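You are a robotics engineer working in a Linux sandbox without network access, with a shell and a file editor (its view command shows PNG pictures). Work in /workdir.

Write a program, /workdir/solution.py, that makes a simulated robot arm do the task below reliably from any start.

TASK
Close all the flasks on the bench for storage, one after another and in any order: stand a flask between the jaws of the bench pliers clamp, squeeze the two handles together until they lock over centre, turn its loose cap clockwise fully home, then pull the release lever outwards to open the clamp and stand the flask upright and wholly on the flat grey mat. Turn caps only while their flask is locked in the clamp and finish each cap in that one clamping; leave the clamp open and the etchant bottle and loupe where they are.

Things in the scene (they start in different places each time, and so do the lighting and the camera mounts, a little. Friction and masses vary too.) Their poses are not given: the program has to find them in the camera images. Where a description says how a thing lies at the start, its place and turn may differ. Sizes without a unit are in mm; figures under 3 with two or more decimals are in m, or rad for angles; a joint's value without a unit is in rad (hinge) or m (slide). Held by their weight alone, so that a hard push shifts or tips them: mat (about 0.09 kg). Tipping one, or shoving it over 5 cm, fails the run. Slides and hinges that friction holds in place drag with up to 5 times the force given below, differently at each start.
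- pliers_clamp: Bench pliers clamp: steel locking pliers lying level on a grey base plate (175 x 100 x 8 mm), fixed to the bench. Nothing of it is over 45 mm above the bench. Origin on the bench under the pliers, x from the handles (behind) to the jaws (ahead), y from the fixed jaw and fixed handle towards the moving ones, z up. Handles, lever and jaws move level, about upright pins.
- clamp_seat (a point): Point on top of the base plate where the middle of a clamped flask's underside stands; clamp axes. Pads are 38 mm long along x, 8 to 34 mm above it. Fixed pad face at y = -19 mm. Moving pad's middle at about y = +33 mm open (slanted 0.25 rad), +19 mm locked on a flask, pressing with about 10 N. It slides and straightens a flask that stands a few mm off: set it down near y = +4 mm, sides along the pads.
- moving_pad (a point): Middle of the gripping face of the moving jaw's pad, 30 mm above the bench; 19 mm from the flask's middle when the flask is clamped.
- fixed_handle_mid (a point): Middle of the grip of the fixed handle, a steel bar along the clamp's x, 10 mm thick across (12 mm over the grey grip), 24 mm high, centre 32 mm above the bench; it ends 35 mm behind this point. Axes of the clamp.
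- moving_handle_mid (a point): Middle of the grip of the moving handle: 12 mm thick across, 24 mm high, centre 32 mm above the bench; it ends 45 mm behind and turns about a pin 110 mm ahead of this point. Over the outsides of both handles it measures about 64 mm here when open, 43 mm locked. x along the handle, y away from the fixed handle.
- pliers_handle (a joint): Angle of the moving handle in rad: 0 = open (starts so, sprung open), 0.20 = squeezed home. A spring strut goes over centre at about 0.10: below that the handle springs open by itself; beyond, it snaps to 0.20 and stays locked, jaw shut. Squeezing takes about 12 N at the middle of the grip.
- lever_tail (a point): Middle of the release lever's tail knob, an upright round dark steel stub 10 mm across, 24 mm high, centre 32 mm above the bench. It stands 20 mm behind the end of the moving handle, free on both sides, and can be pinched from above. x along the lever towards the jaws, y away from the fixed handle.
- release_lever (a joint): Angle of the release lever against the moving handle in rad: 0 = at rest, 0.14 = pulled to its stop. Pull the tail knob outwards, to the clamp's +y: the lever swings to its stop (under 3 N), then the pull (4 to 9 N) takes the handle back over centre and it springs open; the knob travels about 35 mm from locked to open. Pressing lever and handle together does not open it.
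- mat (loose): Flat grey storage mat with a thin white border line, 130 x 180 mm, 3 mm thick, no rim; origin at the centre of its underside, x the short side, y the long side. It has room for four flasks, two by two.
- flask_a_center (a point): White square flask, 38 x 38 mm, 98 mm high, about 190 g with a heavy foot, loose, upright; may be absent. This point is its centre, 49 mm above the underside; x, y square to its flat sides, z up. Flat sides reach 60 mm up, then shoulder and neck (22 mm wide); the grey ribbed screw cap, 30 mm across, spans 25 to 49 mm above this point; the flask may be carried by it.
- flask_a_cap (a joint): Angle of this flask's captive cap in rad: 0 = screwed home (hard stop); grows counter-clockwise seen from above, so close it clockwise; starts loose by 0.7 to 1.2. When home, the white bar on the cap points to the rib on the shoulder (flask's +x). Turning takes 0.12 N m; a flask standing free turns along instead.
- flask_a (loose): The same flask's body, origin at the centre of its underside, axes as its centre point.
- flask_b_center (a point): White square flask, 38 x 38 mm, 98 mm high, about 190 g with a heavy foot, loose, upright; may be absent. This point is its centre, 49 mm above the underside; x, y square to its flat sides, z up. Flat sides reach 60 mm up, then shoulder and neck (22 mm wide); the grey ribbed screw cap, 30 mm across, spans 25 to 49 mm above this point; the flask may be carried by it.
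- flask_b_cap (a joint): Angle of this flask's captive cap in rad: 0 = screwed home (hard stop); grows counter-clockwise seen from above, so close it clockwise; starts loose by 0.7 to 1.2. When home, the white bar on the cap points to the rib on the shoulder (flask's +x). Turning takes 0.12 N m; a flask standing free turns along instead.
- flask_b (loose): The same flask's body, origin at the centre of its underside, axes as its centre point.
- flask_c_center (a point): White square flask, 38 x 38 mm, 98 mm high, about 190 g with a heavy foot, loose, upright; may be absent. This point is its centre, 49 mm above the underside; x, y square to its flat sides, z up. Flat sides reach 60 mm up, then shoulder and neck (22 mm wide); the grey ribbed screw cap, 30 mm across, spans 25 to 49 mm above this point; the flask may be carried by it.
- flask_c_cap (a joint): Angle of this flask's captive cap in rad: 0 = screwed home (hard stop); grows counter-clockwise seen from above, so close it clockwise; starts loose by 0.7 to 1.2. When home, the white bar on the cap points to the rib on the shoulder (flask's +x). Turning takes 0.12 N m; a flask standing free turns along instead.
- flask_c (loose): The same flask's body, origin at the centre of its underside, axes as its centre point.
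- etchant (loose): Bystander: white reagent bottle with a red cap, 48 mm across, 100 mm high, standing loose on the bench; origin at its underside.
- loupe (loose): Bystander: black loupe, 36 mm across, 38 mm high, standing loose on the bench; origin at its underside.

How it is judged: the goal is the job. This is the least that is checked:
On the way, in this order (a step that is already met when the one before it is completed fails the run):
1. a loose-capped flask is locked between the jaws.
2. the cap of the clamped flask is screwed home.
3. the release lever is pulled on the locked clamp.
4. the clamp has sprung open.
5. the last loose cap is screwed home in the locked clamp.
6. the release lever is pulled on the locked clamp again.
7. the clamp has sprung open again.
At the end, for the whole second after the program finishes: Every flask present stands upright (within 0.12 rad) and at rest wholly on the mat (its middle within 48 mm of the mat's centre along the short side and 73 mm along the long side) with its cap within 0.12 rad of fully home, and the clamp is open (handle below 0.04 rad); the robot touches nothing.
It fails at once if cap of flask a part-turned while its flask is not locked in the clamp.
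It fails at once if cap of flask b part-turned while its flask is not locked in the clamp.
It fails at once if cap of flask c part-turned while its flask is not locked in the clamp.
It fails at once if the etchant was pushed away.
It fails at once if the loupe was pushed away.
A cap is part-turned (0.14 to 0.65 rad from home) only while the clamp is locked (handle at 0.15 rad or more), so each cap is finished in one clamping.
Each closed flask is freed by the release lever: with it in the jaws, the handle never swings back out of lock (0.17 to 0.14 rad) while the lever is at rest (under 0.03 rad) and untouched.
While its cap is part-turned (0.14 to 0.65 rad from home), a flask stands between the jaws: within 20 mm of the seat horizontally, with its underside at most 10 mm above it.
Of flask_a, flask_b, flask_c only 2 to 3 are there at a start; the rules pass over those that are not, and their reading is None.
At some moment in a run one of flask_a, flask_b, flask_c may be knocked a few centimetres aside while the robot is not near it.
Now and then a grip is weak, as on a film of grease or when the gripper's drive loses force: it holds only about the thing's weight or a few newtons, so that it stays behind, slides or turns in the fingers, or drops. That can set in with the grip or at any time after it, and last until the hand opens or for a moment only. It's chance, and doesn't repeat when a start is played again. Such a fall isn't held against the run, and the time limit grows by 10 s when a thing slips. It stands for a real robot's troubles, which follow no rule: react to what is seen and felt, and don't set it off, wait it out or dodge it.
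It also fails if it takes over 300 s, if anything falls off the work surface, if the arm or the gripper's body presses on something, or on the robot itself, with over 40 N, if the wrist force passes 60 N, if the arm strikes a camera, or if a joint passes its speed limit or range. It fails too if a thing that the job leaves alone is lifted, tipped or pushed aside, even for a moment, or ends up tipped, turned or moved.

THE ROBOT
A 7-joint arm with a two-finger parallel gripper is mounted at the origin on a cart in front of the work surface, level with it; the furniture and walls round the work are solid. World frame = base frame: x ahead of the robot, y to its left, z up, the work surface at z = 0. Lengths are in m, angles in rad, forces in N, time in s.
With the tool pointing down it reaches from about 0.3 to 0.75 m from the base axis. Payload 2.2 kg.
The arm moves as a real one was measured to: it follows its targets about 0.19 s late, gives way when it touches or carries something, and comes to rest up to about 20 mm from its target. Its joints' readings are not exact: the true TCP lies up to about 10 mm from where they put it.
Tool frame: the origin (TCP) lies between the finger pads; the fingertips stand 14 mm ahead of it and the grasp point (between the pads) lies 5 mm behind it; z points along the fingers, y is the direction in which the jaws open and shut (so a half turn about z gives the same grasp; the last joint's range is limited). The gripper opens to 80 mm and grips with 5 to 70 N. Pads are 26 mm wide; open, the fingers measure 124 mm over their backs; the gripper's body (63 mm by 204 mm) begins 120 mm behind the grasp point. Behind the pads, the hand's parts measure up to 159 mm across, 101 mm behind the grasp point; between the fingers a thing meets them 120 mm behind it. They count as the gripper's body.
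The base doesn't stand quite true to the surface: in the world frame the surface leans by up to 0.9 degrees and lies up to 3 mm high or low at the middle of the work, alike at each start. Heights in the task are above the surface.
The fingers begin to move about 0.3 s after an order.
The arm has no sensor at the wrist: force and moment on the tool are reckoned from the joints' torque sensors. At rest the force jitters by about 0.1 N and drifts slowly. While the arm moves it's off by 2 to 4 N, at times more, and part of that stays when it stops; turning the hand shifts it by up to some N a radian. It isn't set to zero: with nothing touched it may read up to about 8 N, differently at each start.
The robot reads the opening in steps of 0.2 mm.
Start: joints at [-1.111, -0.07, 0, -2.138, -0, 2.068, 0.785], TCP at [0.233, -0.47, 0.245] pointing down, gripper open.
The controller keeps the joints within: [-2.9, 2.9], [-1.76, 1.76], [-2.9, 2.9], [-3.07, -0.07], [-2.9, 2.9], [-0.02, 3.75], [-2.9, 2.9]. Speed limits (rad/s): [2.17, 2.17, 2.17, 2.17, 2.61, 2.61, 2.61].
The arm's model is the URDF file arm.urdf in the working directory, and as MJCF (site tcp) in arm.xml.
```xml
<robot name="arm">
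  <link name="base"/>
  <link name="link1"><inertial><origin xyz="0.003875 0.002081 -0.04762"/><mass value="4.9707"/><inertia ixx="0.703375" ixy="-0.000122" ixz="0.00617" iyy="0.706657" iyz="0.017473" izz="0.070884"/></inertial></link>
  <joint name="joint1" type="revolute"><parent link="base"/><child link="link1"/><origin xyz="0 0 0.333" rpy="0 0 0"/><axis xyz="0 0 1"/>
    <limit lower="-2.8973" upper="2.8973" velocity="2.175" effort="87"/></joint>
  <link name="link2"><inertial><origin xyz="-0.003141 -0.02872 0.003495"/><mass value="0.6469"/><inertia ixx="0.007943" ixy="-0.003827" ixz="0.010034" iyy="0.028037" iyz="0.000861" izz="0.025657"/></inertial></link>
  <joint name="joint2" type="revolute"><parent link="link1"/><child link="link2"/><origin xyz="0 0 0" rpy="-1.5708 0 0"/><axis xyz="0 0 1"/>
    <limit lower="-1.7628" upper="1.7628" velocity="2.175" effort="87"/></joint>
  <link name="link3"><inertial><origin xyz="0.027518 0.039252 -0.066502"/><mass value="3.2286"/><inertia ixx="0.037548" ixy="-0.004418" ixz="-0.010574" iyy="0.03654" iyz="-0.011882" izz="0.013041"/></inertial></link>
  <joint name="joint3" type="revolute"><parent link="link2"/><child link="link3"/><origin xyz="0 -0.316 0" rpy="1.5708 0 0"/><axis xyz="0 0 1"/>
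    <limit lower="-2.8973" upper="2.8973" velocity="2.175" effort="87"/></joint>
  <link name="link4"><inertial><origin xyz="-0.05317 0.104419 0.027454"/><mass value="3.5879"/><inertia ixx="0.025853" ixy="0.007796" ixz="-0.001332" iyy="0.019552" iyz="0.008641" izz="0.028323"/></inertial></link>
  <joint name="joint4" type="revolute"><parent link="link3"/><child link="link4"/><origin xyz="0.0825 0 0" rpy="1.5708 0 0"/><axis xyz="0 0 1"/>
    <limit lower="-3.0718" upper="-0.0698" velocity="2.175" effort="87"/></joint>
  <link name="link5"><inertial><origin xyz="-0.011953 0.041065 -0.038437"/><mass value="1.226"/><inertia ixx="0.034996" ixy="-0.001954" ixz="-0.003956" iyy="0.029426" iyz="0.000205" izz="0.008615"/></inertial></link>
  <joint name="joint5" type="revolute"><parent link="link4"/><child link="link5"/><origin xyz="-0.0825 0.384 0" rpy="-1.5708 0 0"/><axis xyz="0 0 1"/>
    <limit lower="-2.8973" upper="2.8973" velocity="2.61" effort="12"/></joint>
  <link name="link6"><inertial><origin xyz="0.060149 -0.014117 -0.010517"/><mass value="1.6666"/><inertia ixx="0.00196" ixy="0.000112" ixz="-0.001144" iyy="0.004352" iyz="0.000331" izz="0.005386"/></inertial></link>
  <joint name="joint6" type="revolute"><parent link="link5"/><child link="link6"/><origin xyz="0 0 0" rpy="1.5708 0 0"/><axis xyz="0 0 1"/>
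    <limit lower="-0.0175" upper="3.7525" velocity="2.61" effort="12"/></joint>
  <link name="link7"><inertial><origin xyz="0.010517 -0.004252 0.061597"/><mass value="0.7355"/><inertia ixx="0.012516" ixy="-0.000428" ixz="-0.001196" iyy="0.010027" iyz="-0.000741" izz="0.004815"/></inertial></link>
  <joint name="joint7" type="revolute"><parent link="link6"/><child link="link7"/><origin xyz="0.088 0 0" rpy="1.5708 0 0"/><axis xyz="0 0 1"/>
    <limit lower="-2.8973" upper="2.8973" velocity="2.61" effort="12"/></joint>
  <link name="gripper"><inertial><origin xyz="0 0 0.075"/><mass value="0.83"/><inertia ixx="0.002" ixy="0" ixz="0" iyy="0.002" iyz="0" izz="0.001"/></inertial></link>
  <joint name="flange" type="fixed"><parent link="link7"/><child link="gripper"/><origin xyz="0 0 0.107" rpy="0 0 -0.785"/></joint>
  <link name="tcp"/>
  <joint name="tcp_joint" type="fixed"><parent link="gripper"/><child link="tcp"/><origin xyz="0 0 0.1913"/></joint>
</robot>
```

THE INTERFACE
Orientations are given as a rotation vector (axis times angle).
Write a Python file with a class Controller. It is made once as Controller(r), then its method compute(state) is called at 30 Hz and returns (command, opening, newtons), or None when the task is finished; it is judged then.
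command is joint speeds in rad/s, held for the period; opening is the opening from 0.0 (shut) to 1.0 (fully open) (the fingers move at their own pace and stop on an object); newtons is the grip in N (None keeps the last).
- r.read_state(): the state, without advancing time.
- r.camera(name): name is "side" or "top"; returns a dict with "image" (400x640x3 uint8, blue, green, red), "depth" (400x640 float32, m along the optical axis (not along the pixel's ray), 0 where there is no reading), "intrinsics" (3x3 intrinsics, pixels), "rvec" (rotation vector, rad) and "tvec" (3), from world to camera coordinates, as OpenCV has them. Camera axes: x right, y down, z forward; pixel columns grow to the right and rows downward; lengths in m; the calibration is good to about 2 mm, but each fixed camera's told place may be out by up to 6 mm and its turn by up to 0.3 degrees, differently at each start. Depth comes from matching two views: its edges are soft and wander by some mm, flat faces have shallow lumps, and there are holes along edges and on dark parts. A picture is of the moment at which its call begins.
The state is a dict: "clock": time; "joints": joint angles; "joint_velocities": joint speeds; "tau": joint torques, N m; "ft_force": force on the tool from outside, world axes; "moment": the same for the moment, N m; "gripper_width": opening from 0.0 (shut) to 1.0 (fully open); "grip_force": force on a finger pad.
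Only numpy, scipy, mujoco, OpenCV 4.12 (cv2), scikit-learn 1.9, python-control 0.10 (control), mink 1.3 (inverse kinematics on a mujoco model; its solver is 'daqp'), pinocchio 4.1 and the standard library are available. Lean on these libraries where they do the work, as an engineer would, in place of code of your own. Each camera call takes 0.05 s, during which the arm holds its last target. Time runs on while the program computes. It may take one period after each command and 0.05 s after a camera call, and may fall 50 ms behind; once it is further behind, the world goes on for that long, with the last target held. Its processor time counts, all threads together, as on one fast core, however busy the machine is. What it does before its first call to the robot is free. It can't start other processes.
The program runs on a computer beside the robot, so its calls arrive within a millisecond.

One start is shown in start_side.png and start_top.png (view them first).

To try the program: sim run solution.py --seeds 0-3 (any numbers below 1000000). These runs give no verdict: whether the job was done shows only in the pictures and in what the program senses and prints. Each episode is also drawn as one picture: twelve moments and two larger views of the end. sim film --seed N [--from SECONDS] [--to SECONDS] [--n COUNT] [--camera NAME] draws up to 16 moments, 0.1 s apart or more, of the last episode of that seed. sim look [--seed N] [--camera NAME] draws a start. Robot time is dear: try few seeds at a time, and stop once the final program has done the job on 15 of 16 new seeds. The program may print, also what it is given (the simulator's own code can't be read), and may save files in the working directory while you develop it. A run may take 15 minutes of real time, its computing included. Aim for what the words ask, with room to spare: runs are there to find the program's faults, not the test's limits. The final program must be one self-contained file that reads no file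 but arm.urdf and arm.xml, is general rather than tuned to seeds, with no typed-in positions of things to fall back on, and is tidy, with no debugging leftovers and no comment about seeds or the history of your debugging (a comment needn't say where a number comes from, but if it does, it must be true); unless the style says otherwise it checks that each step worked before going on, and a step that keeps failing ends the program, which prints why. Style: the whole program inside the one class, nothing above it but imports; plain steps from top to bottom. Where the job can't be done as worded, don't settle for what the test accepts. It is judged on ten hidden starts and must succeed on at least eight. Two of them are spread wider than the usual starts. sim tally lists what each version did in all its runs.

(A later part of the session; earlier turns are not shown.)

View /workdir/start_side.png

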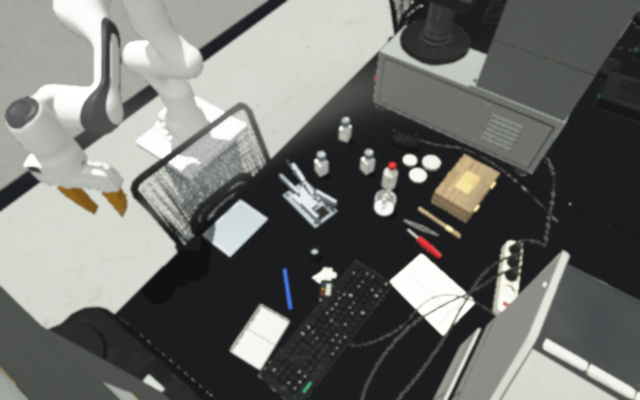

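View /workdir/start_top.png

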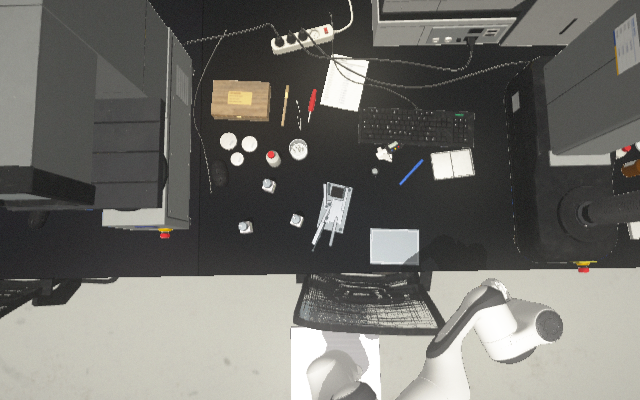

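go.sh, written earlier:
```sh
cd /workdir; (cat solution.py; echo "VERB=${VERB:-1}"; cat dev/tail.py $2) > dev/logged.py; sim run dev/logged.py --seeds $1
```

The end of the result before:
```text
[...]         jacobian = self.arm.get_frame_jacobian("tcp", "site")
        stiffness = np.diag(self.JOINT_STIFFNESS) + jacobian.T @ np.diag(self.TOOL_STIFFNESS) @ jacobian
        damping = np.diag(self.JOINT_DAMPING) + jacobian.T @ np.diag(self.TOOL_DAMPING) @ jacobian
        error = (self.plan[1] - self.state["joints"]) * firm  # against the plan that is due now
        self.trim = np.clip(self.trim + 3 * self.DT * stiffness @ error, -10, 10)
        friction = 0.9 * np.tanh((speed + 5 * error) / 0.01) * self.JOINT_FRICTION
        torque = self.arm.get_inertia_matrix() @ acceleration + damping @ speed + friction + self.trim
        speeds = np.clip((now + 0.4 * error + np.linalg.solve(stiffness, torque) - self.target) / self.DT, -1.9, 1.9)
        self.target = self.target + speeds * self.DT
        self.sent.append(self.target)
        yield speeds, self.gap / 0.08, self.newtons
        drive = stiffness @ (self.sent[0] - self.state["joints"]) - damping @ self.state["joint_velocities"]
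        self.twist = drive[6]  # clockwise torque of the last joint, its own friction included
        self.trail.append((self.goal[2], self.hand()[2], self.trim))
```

```bash
cd /workdir; PYTHONPATH=dev python3 - <<'E'
from ed import Ed
e=Ed()
e.rep("return brightness(False) > brightness(True)","return brightness(locked=False) > min(0.6, brightness(locked=True))")
e.rep("moved[i, j] > 0.013","moved[i, j] > 0.016")
e.rep("query(spots)[0] > 0.15]","query(spots)[0] > 0.18]")
e.rep("        self.second_looks = 3\n","        self.second_looks = 3  # how often a grip may be put off because a flask seems to have moved\n")
e.rep('''        waiting = [flask for flask in self.flasks if flask.lying or''','''        waiting = [flask for flask in self.flasks
                   if flask.lying or''')
e.rep('''            if np.linalg.norm((self.hand() - self.goal)[:3]) < within and np.abs(self.state["joint_velocities"]).max() < 0.04:
''','''            still = np.abs(self.state["joint_velocities"]).max() < 0.04
            if still and np.linalg.norm((self.hand() - self.goal)[:3]) < within:
''')
e.rep("np.array([*middle, yaw]), 16) for yaw","np.array([*middle, yaw]), margin=16)\n                        for yaw")
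e.rep("        self.trail = deque([(self.goal[2], self.goal[2], self.trim)] * 10, maxlen=10)\n","        self.trail = deque([(self.goal[2], self.goal[2], self.trim)] * 10, maxlen=10)  # z wanted, z reached, trim\n")
e.save()
E
awk 'length>120{print NR": "$0}' solution.py
python3 - <<'E'
import pickle,numpy as np
a,b=[np.mean([p[2]['image'] for p in pickle.load(open(f'/workdir/data/p38862_{t}.pkl','rb'))[0] if p[1]=='top'],0)[140:265,330:470] for t in(138,140)];print('max image change between last two looks',abs(a-b).max())
E
cat > dev/weak.py <<'E'
    lk=0
    def lock_clamp(s):
        s.lk+=1;yield from super().lock_clamp()
    def open_clamp(s):
        if s.lk==1:s.KNOB_PULLED=(-.176,.018)
        yield from super().open_clamp()
    def clamp_is_open(s,v):
        s.KNOB_PULLED=Base.KNOB_PULLED;return super().clamp_is_open(v)
    def tick(s,firm=True):
        for v,o,n in super().tick(firm):yield v,o,(5 if n==35 and s.lk==1 else n)
    def next_flask(s):
        return None if any(f.closed for f in s.flasks) else super().next_flask()
E
VERB=0 bash dev/go.sh 23 dev/weak.py
```

```text
304:             yield from self.move(self.on_clamp((x, self.SEAT_OPEN[1] - 0.023 * np.sign(y)), self.CAP_Z), speed=0.03, firm=False)
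392:         return np.array([*(self.clamp[:2] + self.turn(self.clamp[2]) @ point), z, self.wrap(self.clamp[2], np.pi) + turn])
425:             between = (np.abs((others - spot) @ self.turn(yaw)) / (0.058, 0.08)).max(1).min()  # more where the fingers go
553:         points = points[(points[:, 2] > 0.17) & (points[:, 2] < 0.28) & (points[:, 0] > 0.37)]  # ahead of the arm itself
562:         return np.array([(*(p + side * across), z) for p in (start, end) for side in (-1, 1) for z in (low, high)]) / 1000
693:             fit = least_squares(lambda xy: self.silhouette(side, shape, (*xy, hand[3]), pixels) - seen, place, x_scale=0.003)
max image change between last two looks 7.25
seed 23: ran (88.58 s, 0.49 s of it while the program computed)
  peaks (forces smoothed over 0.04 s; joint_speed as a share of its limit): {'wrist_N': 13.24, 'joint_speed': 0.6}
  printed:
       0.0 s  found the clamp, the mat and 2 flasks
    log 97003
    cal [ 0.509  0.229  0.06  -0.982] [0.9 1.8] 0.4
    cal [ 0.645 -0.148  0.06  -0.829] [ 0.3 -3.7] 2.5
    cal [ 0.412 -0.084  0.06  -0.676] [-0.7 -1.6] 2.4
      24.1 s     survey moved [-0.  0.] [0. 0.] mat [0. 0. 1.] on mat 
      41.4 s  the handles did not lock (fingers 66 mm apart)
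      46.6 s  clamp locked
      54.3 s  cap home after 0.92 rad
      63.1 s  the clamp is still locked
      70.4 s  clamp open
      84.7 s     survey moved [0. 0.] [-32. -46.] mat [ 0.  0. -1.] on mat [-28. -47.]
      87.0 s     survey moved [0. 0.] [0. 0.] mat [ 0. -0.  0.] on mat [-28. -47.]
      87.0 s  all flasks are closed and on the mat, and the clamp is open
seed 23 drawn, picture: /workdir/pics/film_48_23.png
1 run
```

```bash
cd /workdir; PYTHONPATH=dev python3 - <<'E'
from ed import Ed
e=Ed()
e.rep('''            yield from self.move(self.on_clamp((x, self.SEAT_OPEN[1] - 0.023 * np.sign(y)), self.CAP_Z), speed''','''            pushed = self.on_clamp((x, self.SEAT_OPEN[1] - 0.023 * np.sign(y)), self.CAP_Z)
            yield from self.move(pushed, speed''')
e.rep("        return np.array([*(self.clamp[:2] + self.turn(self.clamp[2]) @ point), z,","        x, y = self.clamp[:2] + self.turn(self.clamp[2]) @ point\n        return np.array([x, y, z,")
e.rep('''            between = (np.abs((others - spot) @ self.turn(yaw)) / (0.058, 0.08)).max(1).min()  # more where the fingers go
''','''            # Flasks need more space between them on the sides where the fingers open.
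            between = (np.abs((others - spot) @ self.turn(yaw)) / (0.058, 0.08)).max(1).min()
''')
e.rep("# ahead of the arm itself","# ahead of the arm")
e.rep("        return np.array([(*(p + side * across), z) for p in (start, end) for side in (-1, 1) for z in (low, high)]) / 1000","        corners = [(*(p + side * across), z) for p in (start, end) for side in (-1, 1) for z in (low, high)]\n        return np.array(corners) / 1000")
e.rep("- seen, place, x_scale=0.003)","- seen,\n                                place, x_scale=0.003)")
e.save()
E
sim run solution.py --seeds 1000-1007 > /tmp/f1; grep -vE 'clamp (locked|open)$|printed' /tmp/f1 | sed 's/(forces.*limit)//'
```

```text
seed 1000: ran (171.42 s, 0.57 s of it while the program computed)
  peaks : {'wrist_N': 12.15, 'joint_speed': 0.69}
       0.0 s  found the clamp, the mat and 3 flasks
      50.8 s  cap home after 1.06 rad
      98.6 s  cap home after 1.13 rad
     146.4 s  cap home after 1.06 rad
     169.8 s  all flasks are closed and on the mat, and the clamp is open
seed 1001: ran (124.95 s, 0.37 s of it while the program computed)
  peaks : {'wrist_N': 12.99, 'joint_speed': 0.71}
       0.0 s  found the clamp, the mat and 2 flasks
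      49.5 s  cap home after 1.07 rad
      99.1 s  cap home after 1.37 rad
     123.3 s  all flasks are closed and on the mat, and the clamp is open
seed 1002: ran (123.58 s, 0.57 s of it while the program computed)
  peaks : {'wrist_N': 14.42, 'joint_speed': 0.59}
       0.0 s  found the clamp, the mat and 2 flasks
      50.8 s  cap home after 1.18 rad
      98.5 s  cap home after 1.00 rad
     122.0 s  all flasks are closed and on the mat, and the clamp is open
seed 1003: ran (124.82 s, 0.44 s of it while the program computed)
  peaks : {'wrist_N': 11.65, 'joint_speed': 0.65}
       0.0 s  found the clamp, the mat and 2 flasks
      50.8 s  cap home after 0.97 rad
      99.9 s  cap home after 1.31 rad
     123.2 s  all flasks are closed and on the mat, and the clamp is open
seed 1004: ran (173.12 s, 0.6 s of it while the program computed)
  peaks : {'wrist_N': 13.16, 'joint_speed': 0.71}
       0.0 s  found the clamp, the mat and 3 flasks
      50.9 s  cap home after 1.10 rad
      99.5 s  cap home after 1.26 rad
     147.9 s  cap home after 0.96 rad
     171.5 s  all flasks are closed and on the mat, and the clamp is open
seed 1005: ran (123.22 s, 0.4 s of it while the program computed)
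  peaks : {'wrist_N': 12.18, 'joint_speed': 0.66}
       0.0 s  found the clamp, the mat and 2 flasks
      50.2 s  cap home after 1.30 rad
      98.2 s  cap home after 1.13 rad
     121.6 s  all flasks are closed and on the mat, and the clamp is open
seed 1006: ran (123.15 s, 0.5 s of it while the program computed)
  peaks : {'wrist_N': 12.6, 'joint_speed': 0.63}
       0.0 s  found the clamp, the mat and 2 flasks
      49.4 s  cap home after 1.17 rad
      98.0 s  cap home after 1.00 rad
     121.5 s  all flasks are closed and on the mat, and the clamp is open
seed 1007: ran (180.61 s, 0.72 s of it while the program computed)
  peaks : {'wrist_N': 13.38, 'joint_speed': 0.62}
       0.0 s  found the clamp, the mat and 3 flasks
      28.9 s  a flask has moved since it was last seen
      59.4 s  cap home after 0.94 rad
     106.7 s  cap home after 1.11 rad
     156.0 s  cap home after 1.31 rad
     179.0 s  all flasks are closed and on the mat, and the clamp is open
seed 1000 drawn, picture: /workdir/pics/film_56_1000.png
seed 1001 drawn, picture: /workdir/pics/film_56_1001.png
seed 1002 drawn, picture: /workdir/pics/film_56_1002.png
seed 1003 drawn, picture: /workdir/pics/film_56_1003.png
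seed 1004 drawn, picture: /workdir/pics/film_56_1004.png
seed 1005 drawn, picture: /workdir/pics/film_56_1005.png
seed 1006 drawn, picture: /workdir/pics/film_56_1006.png
seed 1007 drawn, picture: /workdir/pics/film_56_1007.png
8 run
```

```bash
cd /workdir; sim run solution.py --seeds 1008-1015 > /tmp/f2; grep -vE 'clamp (locked|open)$|printed|drawn' /tmp/f2 | sed 's/(forces.*limit)//'; python3 - <<'E'
import cv2,numpy as np,re
F=re.findall(r'picture: (\S+)',open('/tmp/f1').read()+open('/tmp/f2').read());T=[]
for f in F:
    im=cv2.imread(f);t=cv2.resize(im[790:1050,680:1060],None,fx=1.35,fy=1.35,interpolation=cv2.INTER_CUBIC);cv2.putText(t,f[-8:-4],(5,25),0,.8,(0,255,255),2);T.append(t)
cv2.imwrite('pics/v.png',np.vstack([np.hstack(T[k:k+4]) for k in range(0,16,4)]))
E
sim tally solution.py
```

View /workdir/pics/v.png

```text
seed 1008: ran (122.55 s, 0.5 s of it while the program computed)
  peaks : {'wrist_N': 12.48, 'joint_speed': 0.59}
       0.0 s  found the clamp, the mat and 2 flasks
      49.2 s  cap home after 1.10 rad
      97.7 s  cap home after 1.10 rad
     121.0 s  all flasks are closed and on the mat, and the clamp is open
seed 1009: ran (174.74 s, 0.66 s of it while the program computed)
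  peaks : {'wrist_N': 12.08, 'joint_speed': 0.69}
       0.0 s  found the clamp, the mat and 3 flasks
      51.5 s  cap home after 1.18 rad
     100.3 s  cap home after 1.39 rad
     150.2 s  cap home after 1.37 rad
     173.1 s  all flasks are closed and on the mat, and the clamp is open
seed 1010: ran (123.13 s, 0.52 s of it while the program computed)
  peaks : {'wrist_N': 11.35, 'joint_speed': 0.65}
       0.0 s  found the clamp, the mat and 2 flasks
      50.5 s  cap home after 1.14 rad
      98.4 s  cap home after 0.92 rad
     121.5 s  all flasks are closed and on the mat, and the clamp is open
seed 1011: ran (126.32 s, 0.5 s of it while the program computed)
  peaks : {'wrist_N': 14.21, 'joint_speed': 0.6}
       0.0 s  found the clamp, the mat and 2 flasks
      51.4 s  cap home after 1.19 rad
     100.9 s  cap home after 1.19 rad
     124.7 s  all flasks are closed and on the mat, and the clamp is open
seed 1012: ran (181.17 s, 0.65 s of it while the program computed)
  peaks : {'wrist_N': 12.8, 'joint_speed': 0.62}
       0.0 s  found the clamp, the mat and 3 flasks
      27.9 s  a flask has moved since it was last seen
      57.1 s  cap home after 1.03 rad
     106.5 s  cap home after 1.07 rad
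     156.7 s  cap home after 1.39 rad
     179.6 s  all flasks are closed and on the mat, and the clamp is open
seed 1013: ran (180.02 s, 0.67 s of it while the program computed)
  peaks : {'wrist_N': 13.4, 'joint_speed': 0.73}
       0.0 s  found the clamp, the mat and 3 flasks
      50.4 s  cap home after 1.28 rad
      60.2 s  a flask has moved since it was last seen
     105.8 s  cap home after 1.40 rad
     154.7 s  cap home after 1.00 rad
     178.4 s  all flasks are closed and on the mat, and the clamp is open
seed 1014: ran (172.7 s, 0.72 s of it while the program computed)
  peaks : {'wrist_N': 13.19, 'joint_speed': 0.71}
       0.0 s  found the clamp, the mat and 3 flasks
      51.1 s  cap home after 1.19 rad
      99.1 s  cap home after 0.98 rad
     147.6 s  cap home after 1.06 rad
     171.1 s  all flasks are closed and on the mat, and the clamp is open
seed 1015: ran (173.57 s, 0.59 s of it while the program computed)
  peaks : {'wrist_N': 14.5, 'joint_speed': 0.63}
       0.0 s  found the clamp, the mat and 3 flasks
      50.8 s  cap home after 1.26 rad
      99.1 s  cap home after 1.21 rad
     148.6 s  cap home after 1.35 rad
     172.0 s  all flasks are closed and on the mat, and the clamp is open
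8 run
versions 1-3: 13 runs
version 4, dev/logged.py: 1 runs, on seeds 1; peak wrist force 15 N, highest fall 0 mm, largest shift of a thing to be left alone 0 mm
version 5, dev/logged.py: 1 runs, on seeds 1; peak wrist force 14 N, highest fall 0 mm, largest shift of a thing to be left alone 0 mm
version 6, dev/logged.py: 4 runs, on seeds 1-4; peak wrist force 14 N, highest fall 0 mm, largest shift of a thing to be left alone 0 mm
version 7, dev/logged.py: 4 runs, on seeds 8-11; peak wrist force 37 N, highest fall 0 mm, largest shift of a thing to be left alone 0 mm
version 8, dev/logged.py: 8 runs, on seeds 11-18; peak wrist force 15 N, highest fall 0 mm, largest shift of a thing to be left alone 0 mm
version 9, dev/logged.py: 2 runs, on seeds 12-13; peak wrist force 14 N, highest fall 2 mm, largest shift of a thing to be left alone 0 mm
version 10, dev/logged.py: 4 runs, on seeds 12-15; peak wrist force 22 N, highest fall 42 mm, largest shift of a thing to be left alone 0 mm
version 11, dev/logged.py: 4 runs, on seeds 20,30,41,46; peak wrist force 14 N, highest fall 0 mm, largest shift of a thing to be left alone 0 mm
version 12, dev/logged.py: 4 runs, on seeds 16-17,39,42; peak wrist force 23 N, highest fall 7 mm, largest shift of a thing to be left alone 0 mm
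version 13, dev/logged.py: 2 runs, on seeds 34,39; peak wrist force 13 N, highest fall 0 mm, largest shift of a thing to be left alone 0 mm
version 14, dev/logged.py: 1 runs, on seeds 23; peak wrist force 13 N, highest fall 0 mm, largest shift of a thing to be left alone 0 mm
version 15, solution.py as it stands: 16 runs, on seeds 1000-1015; peak wrist force 14 N, highest fall 0 mm, largest shift of a thing to be left alone 0 mm
```

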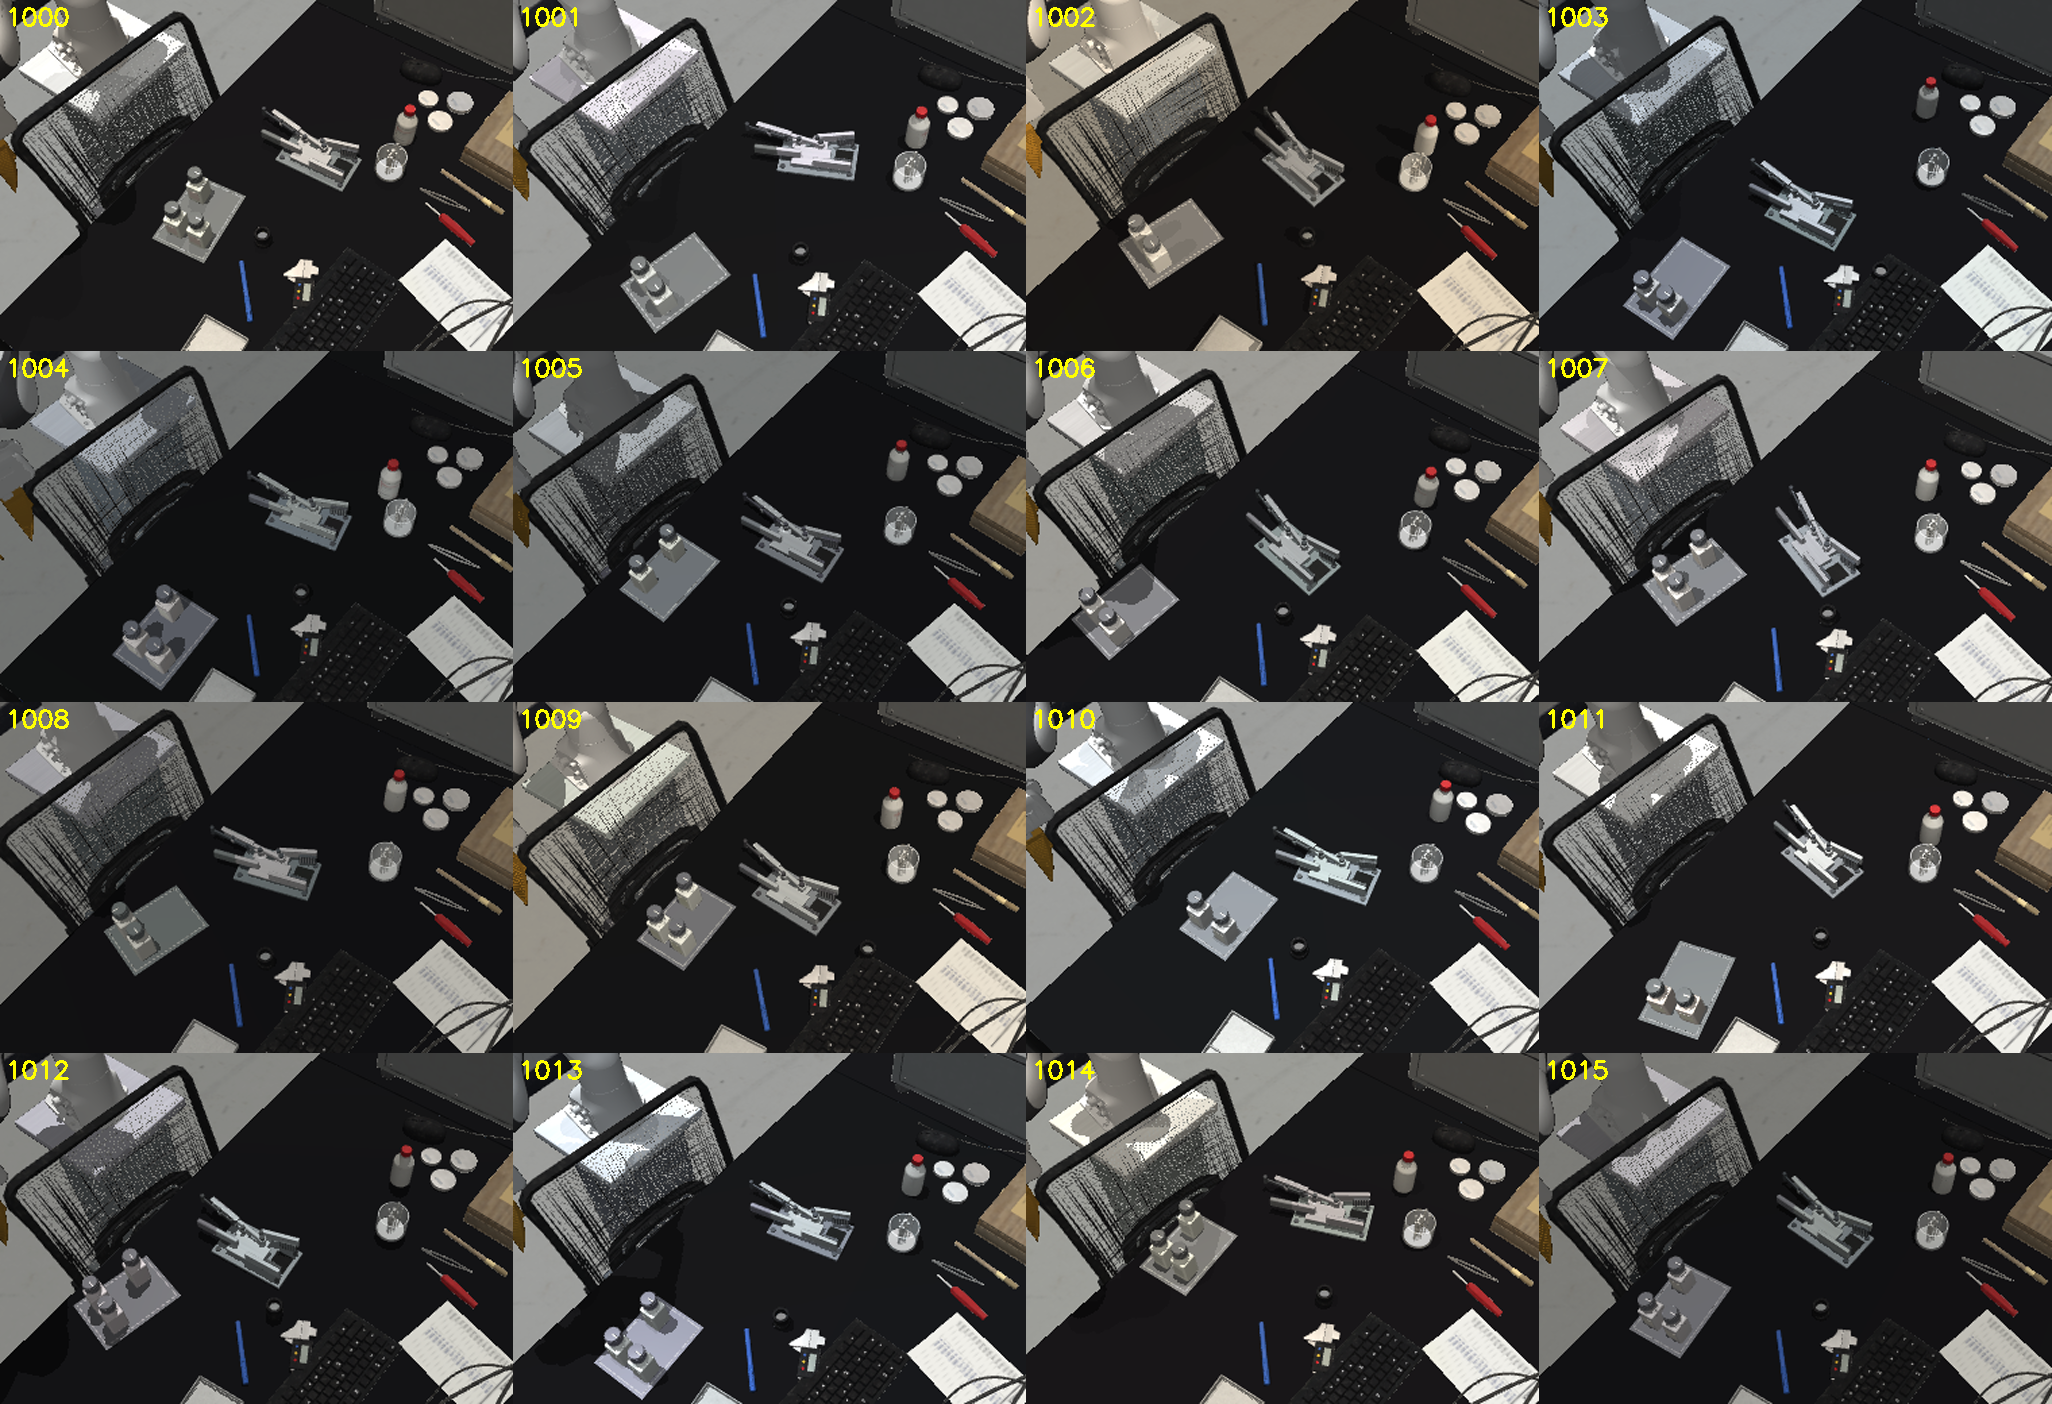

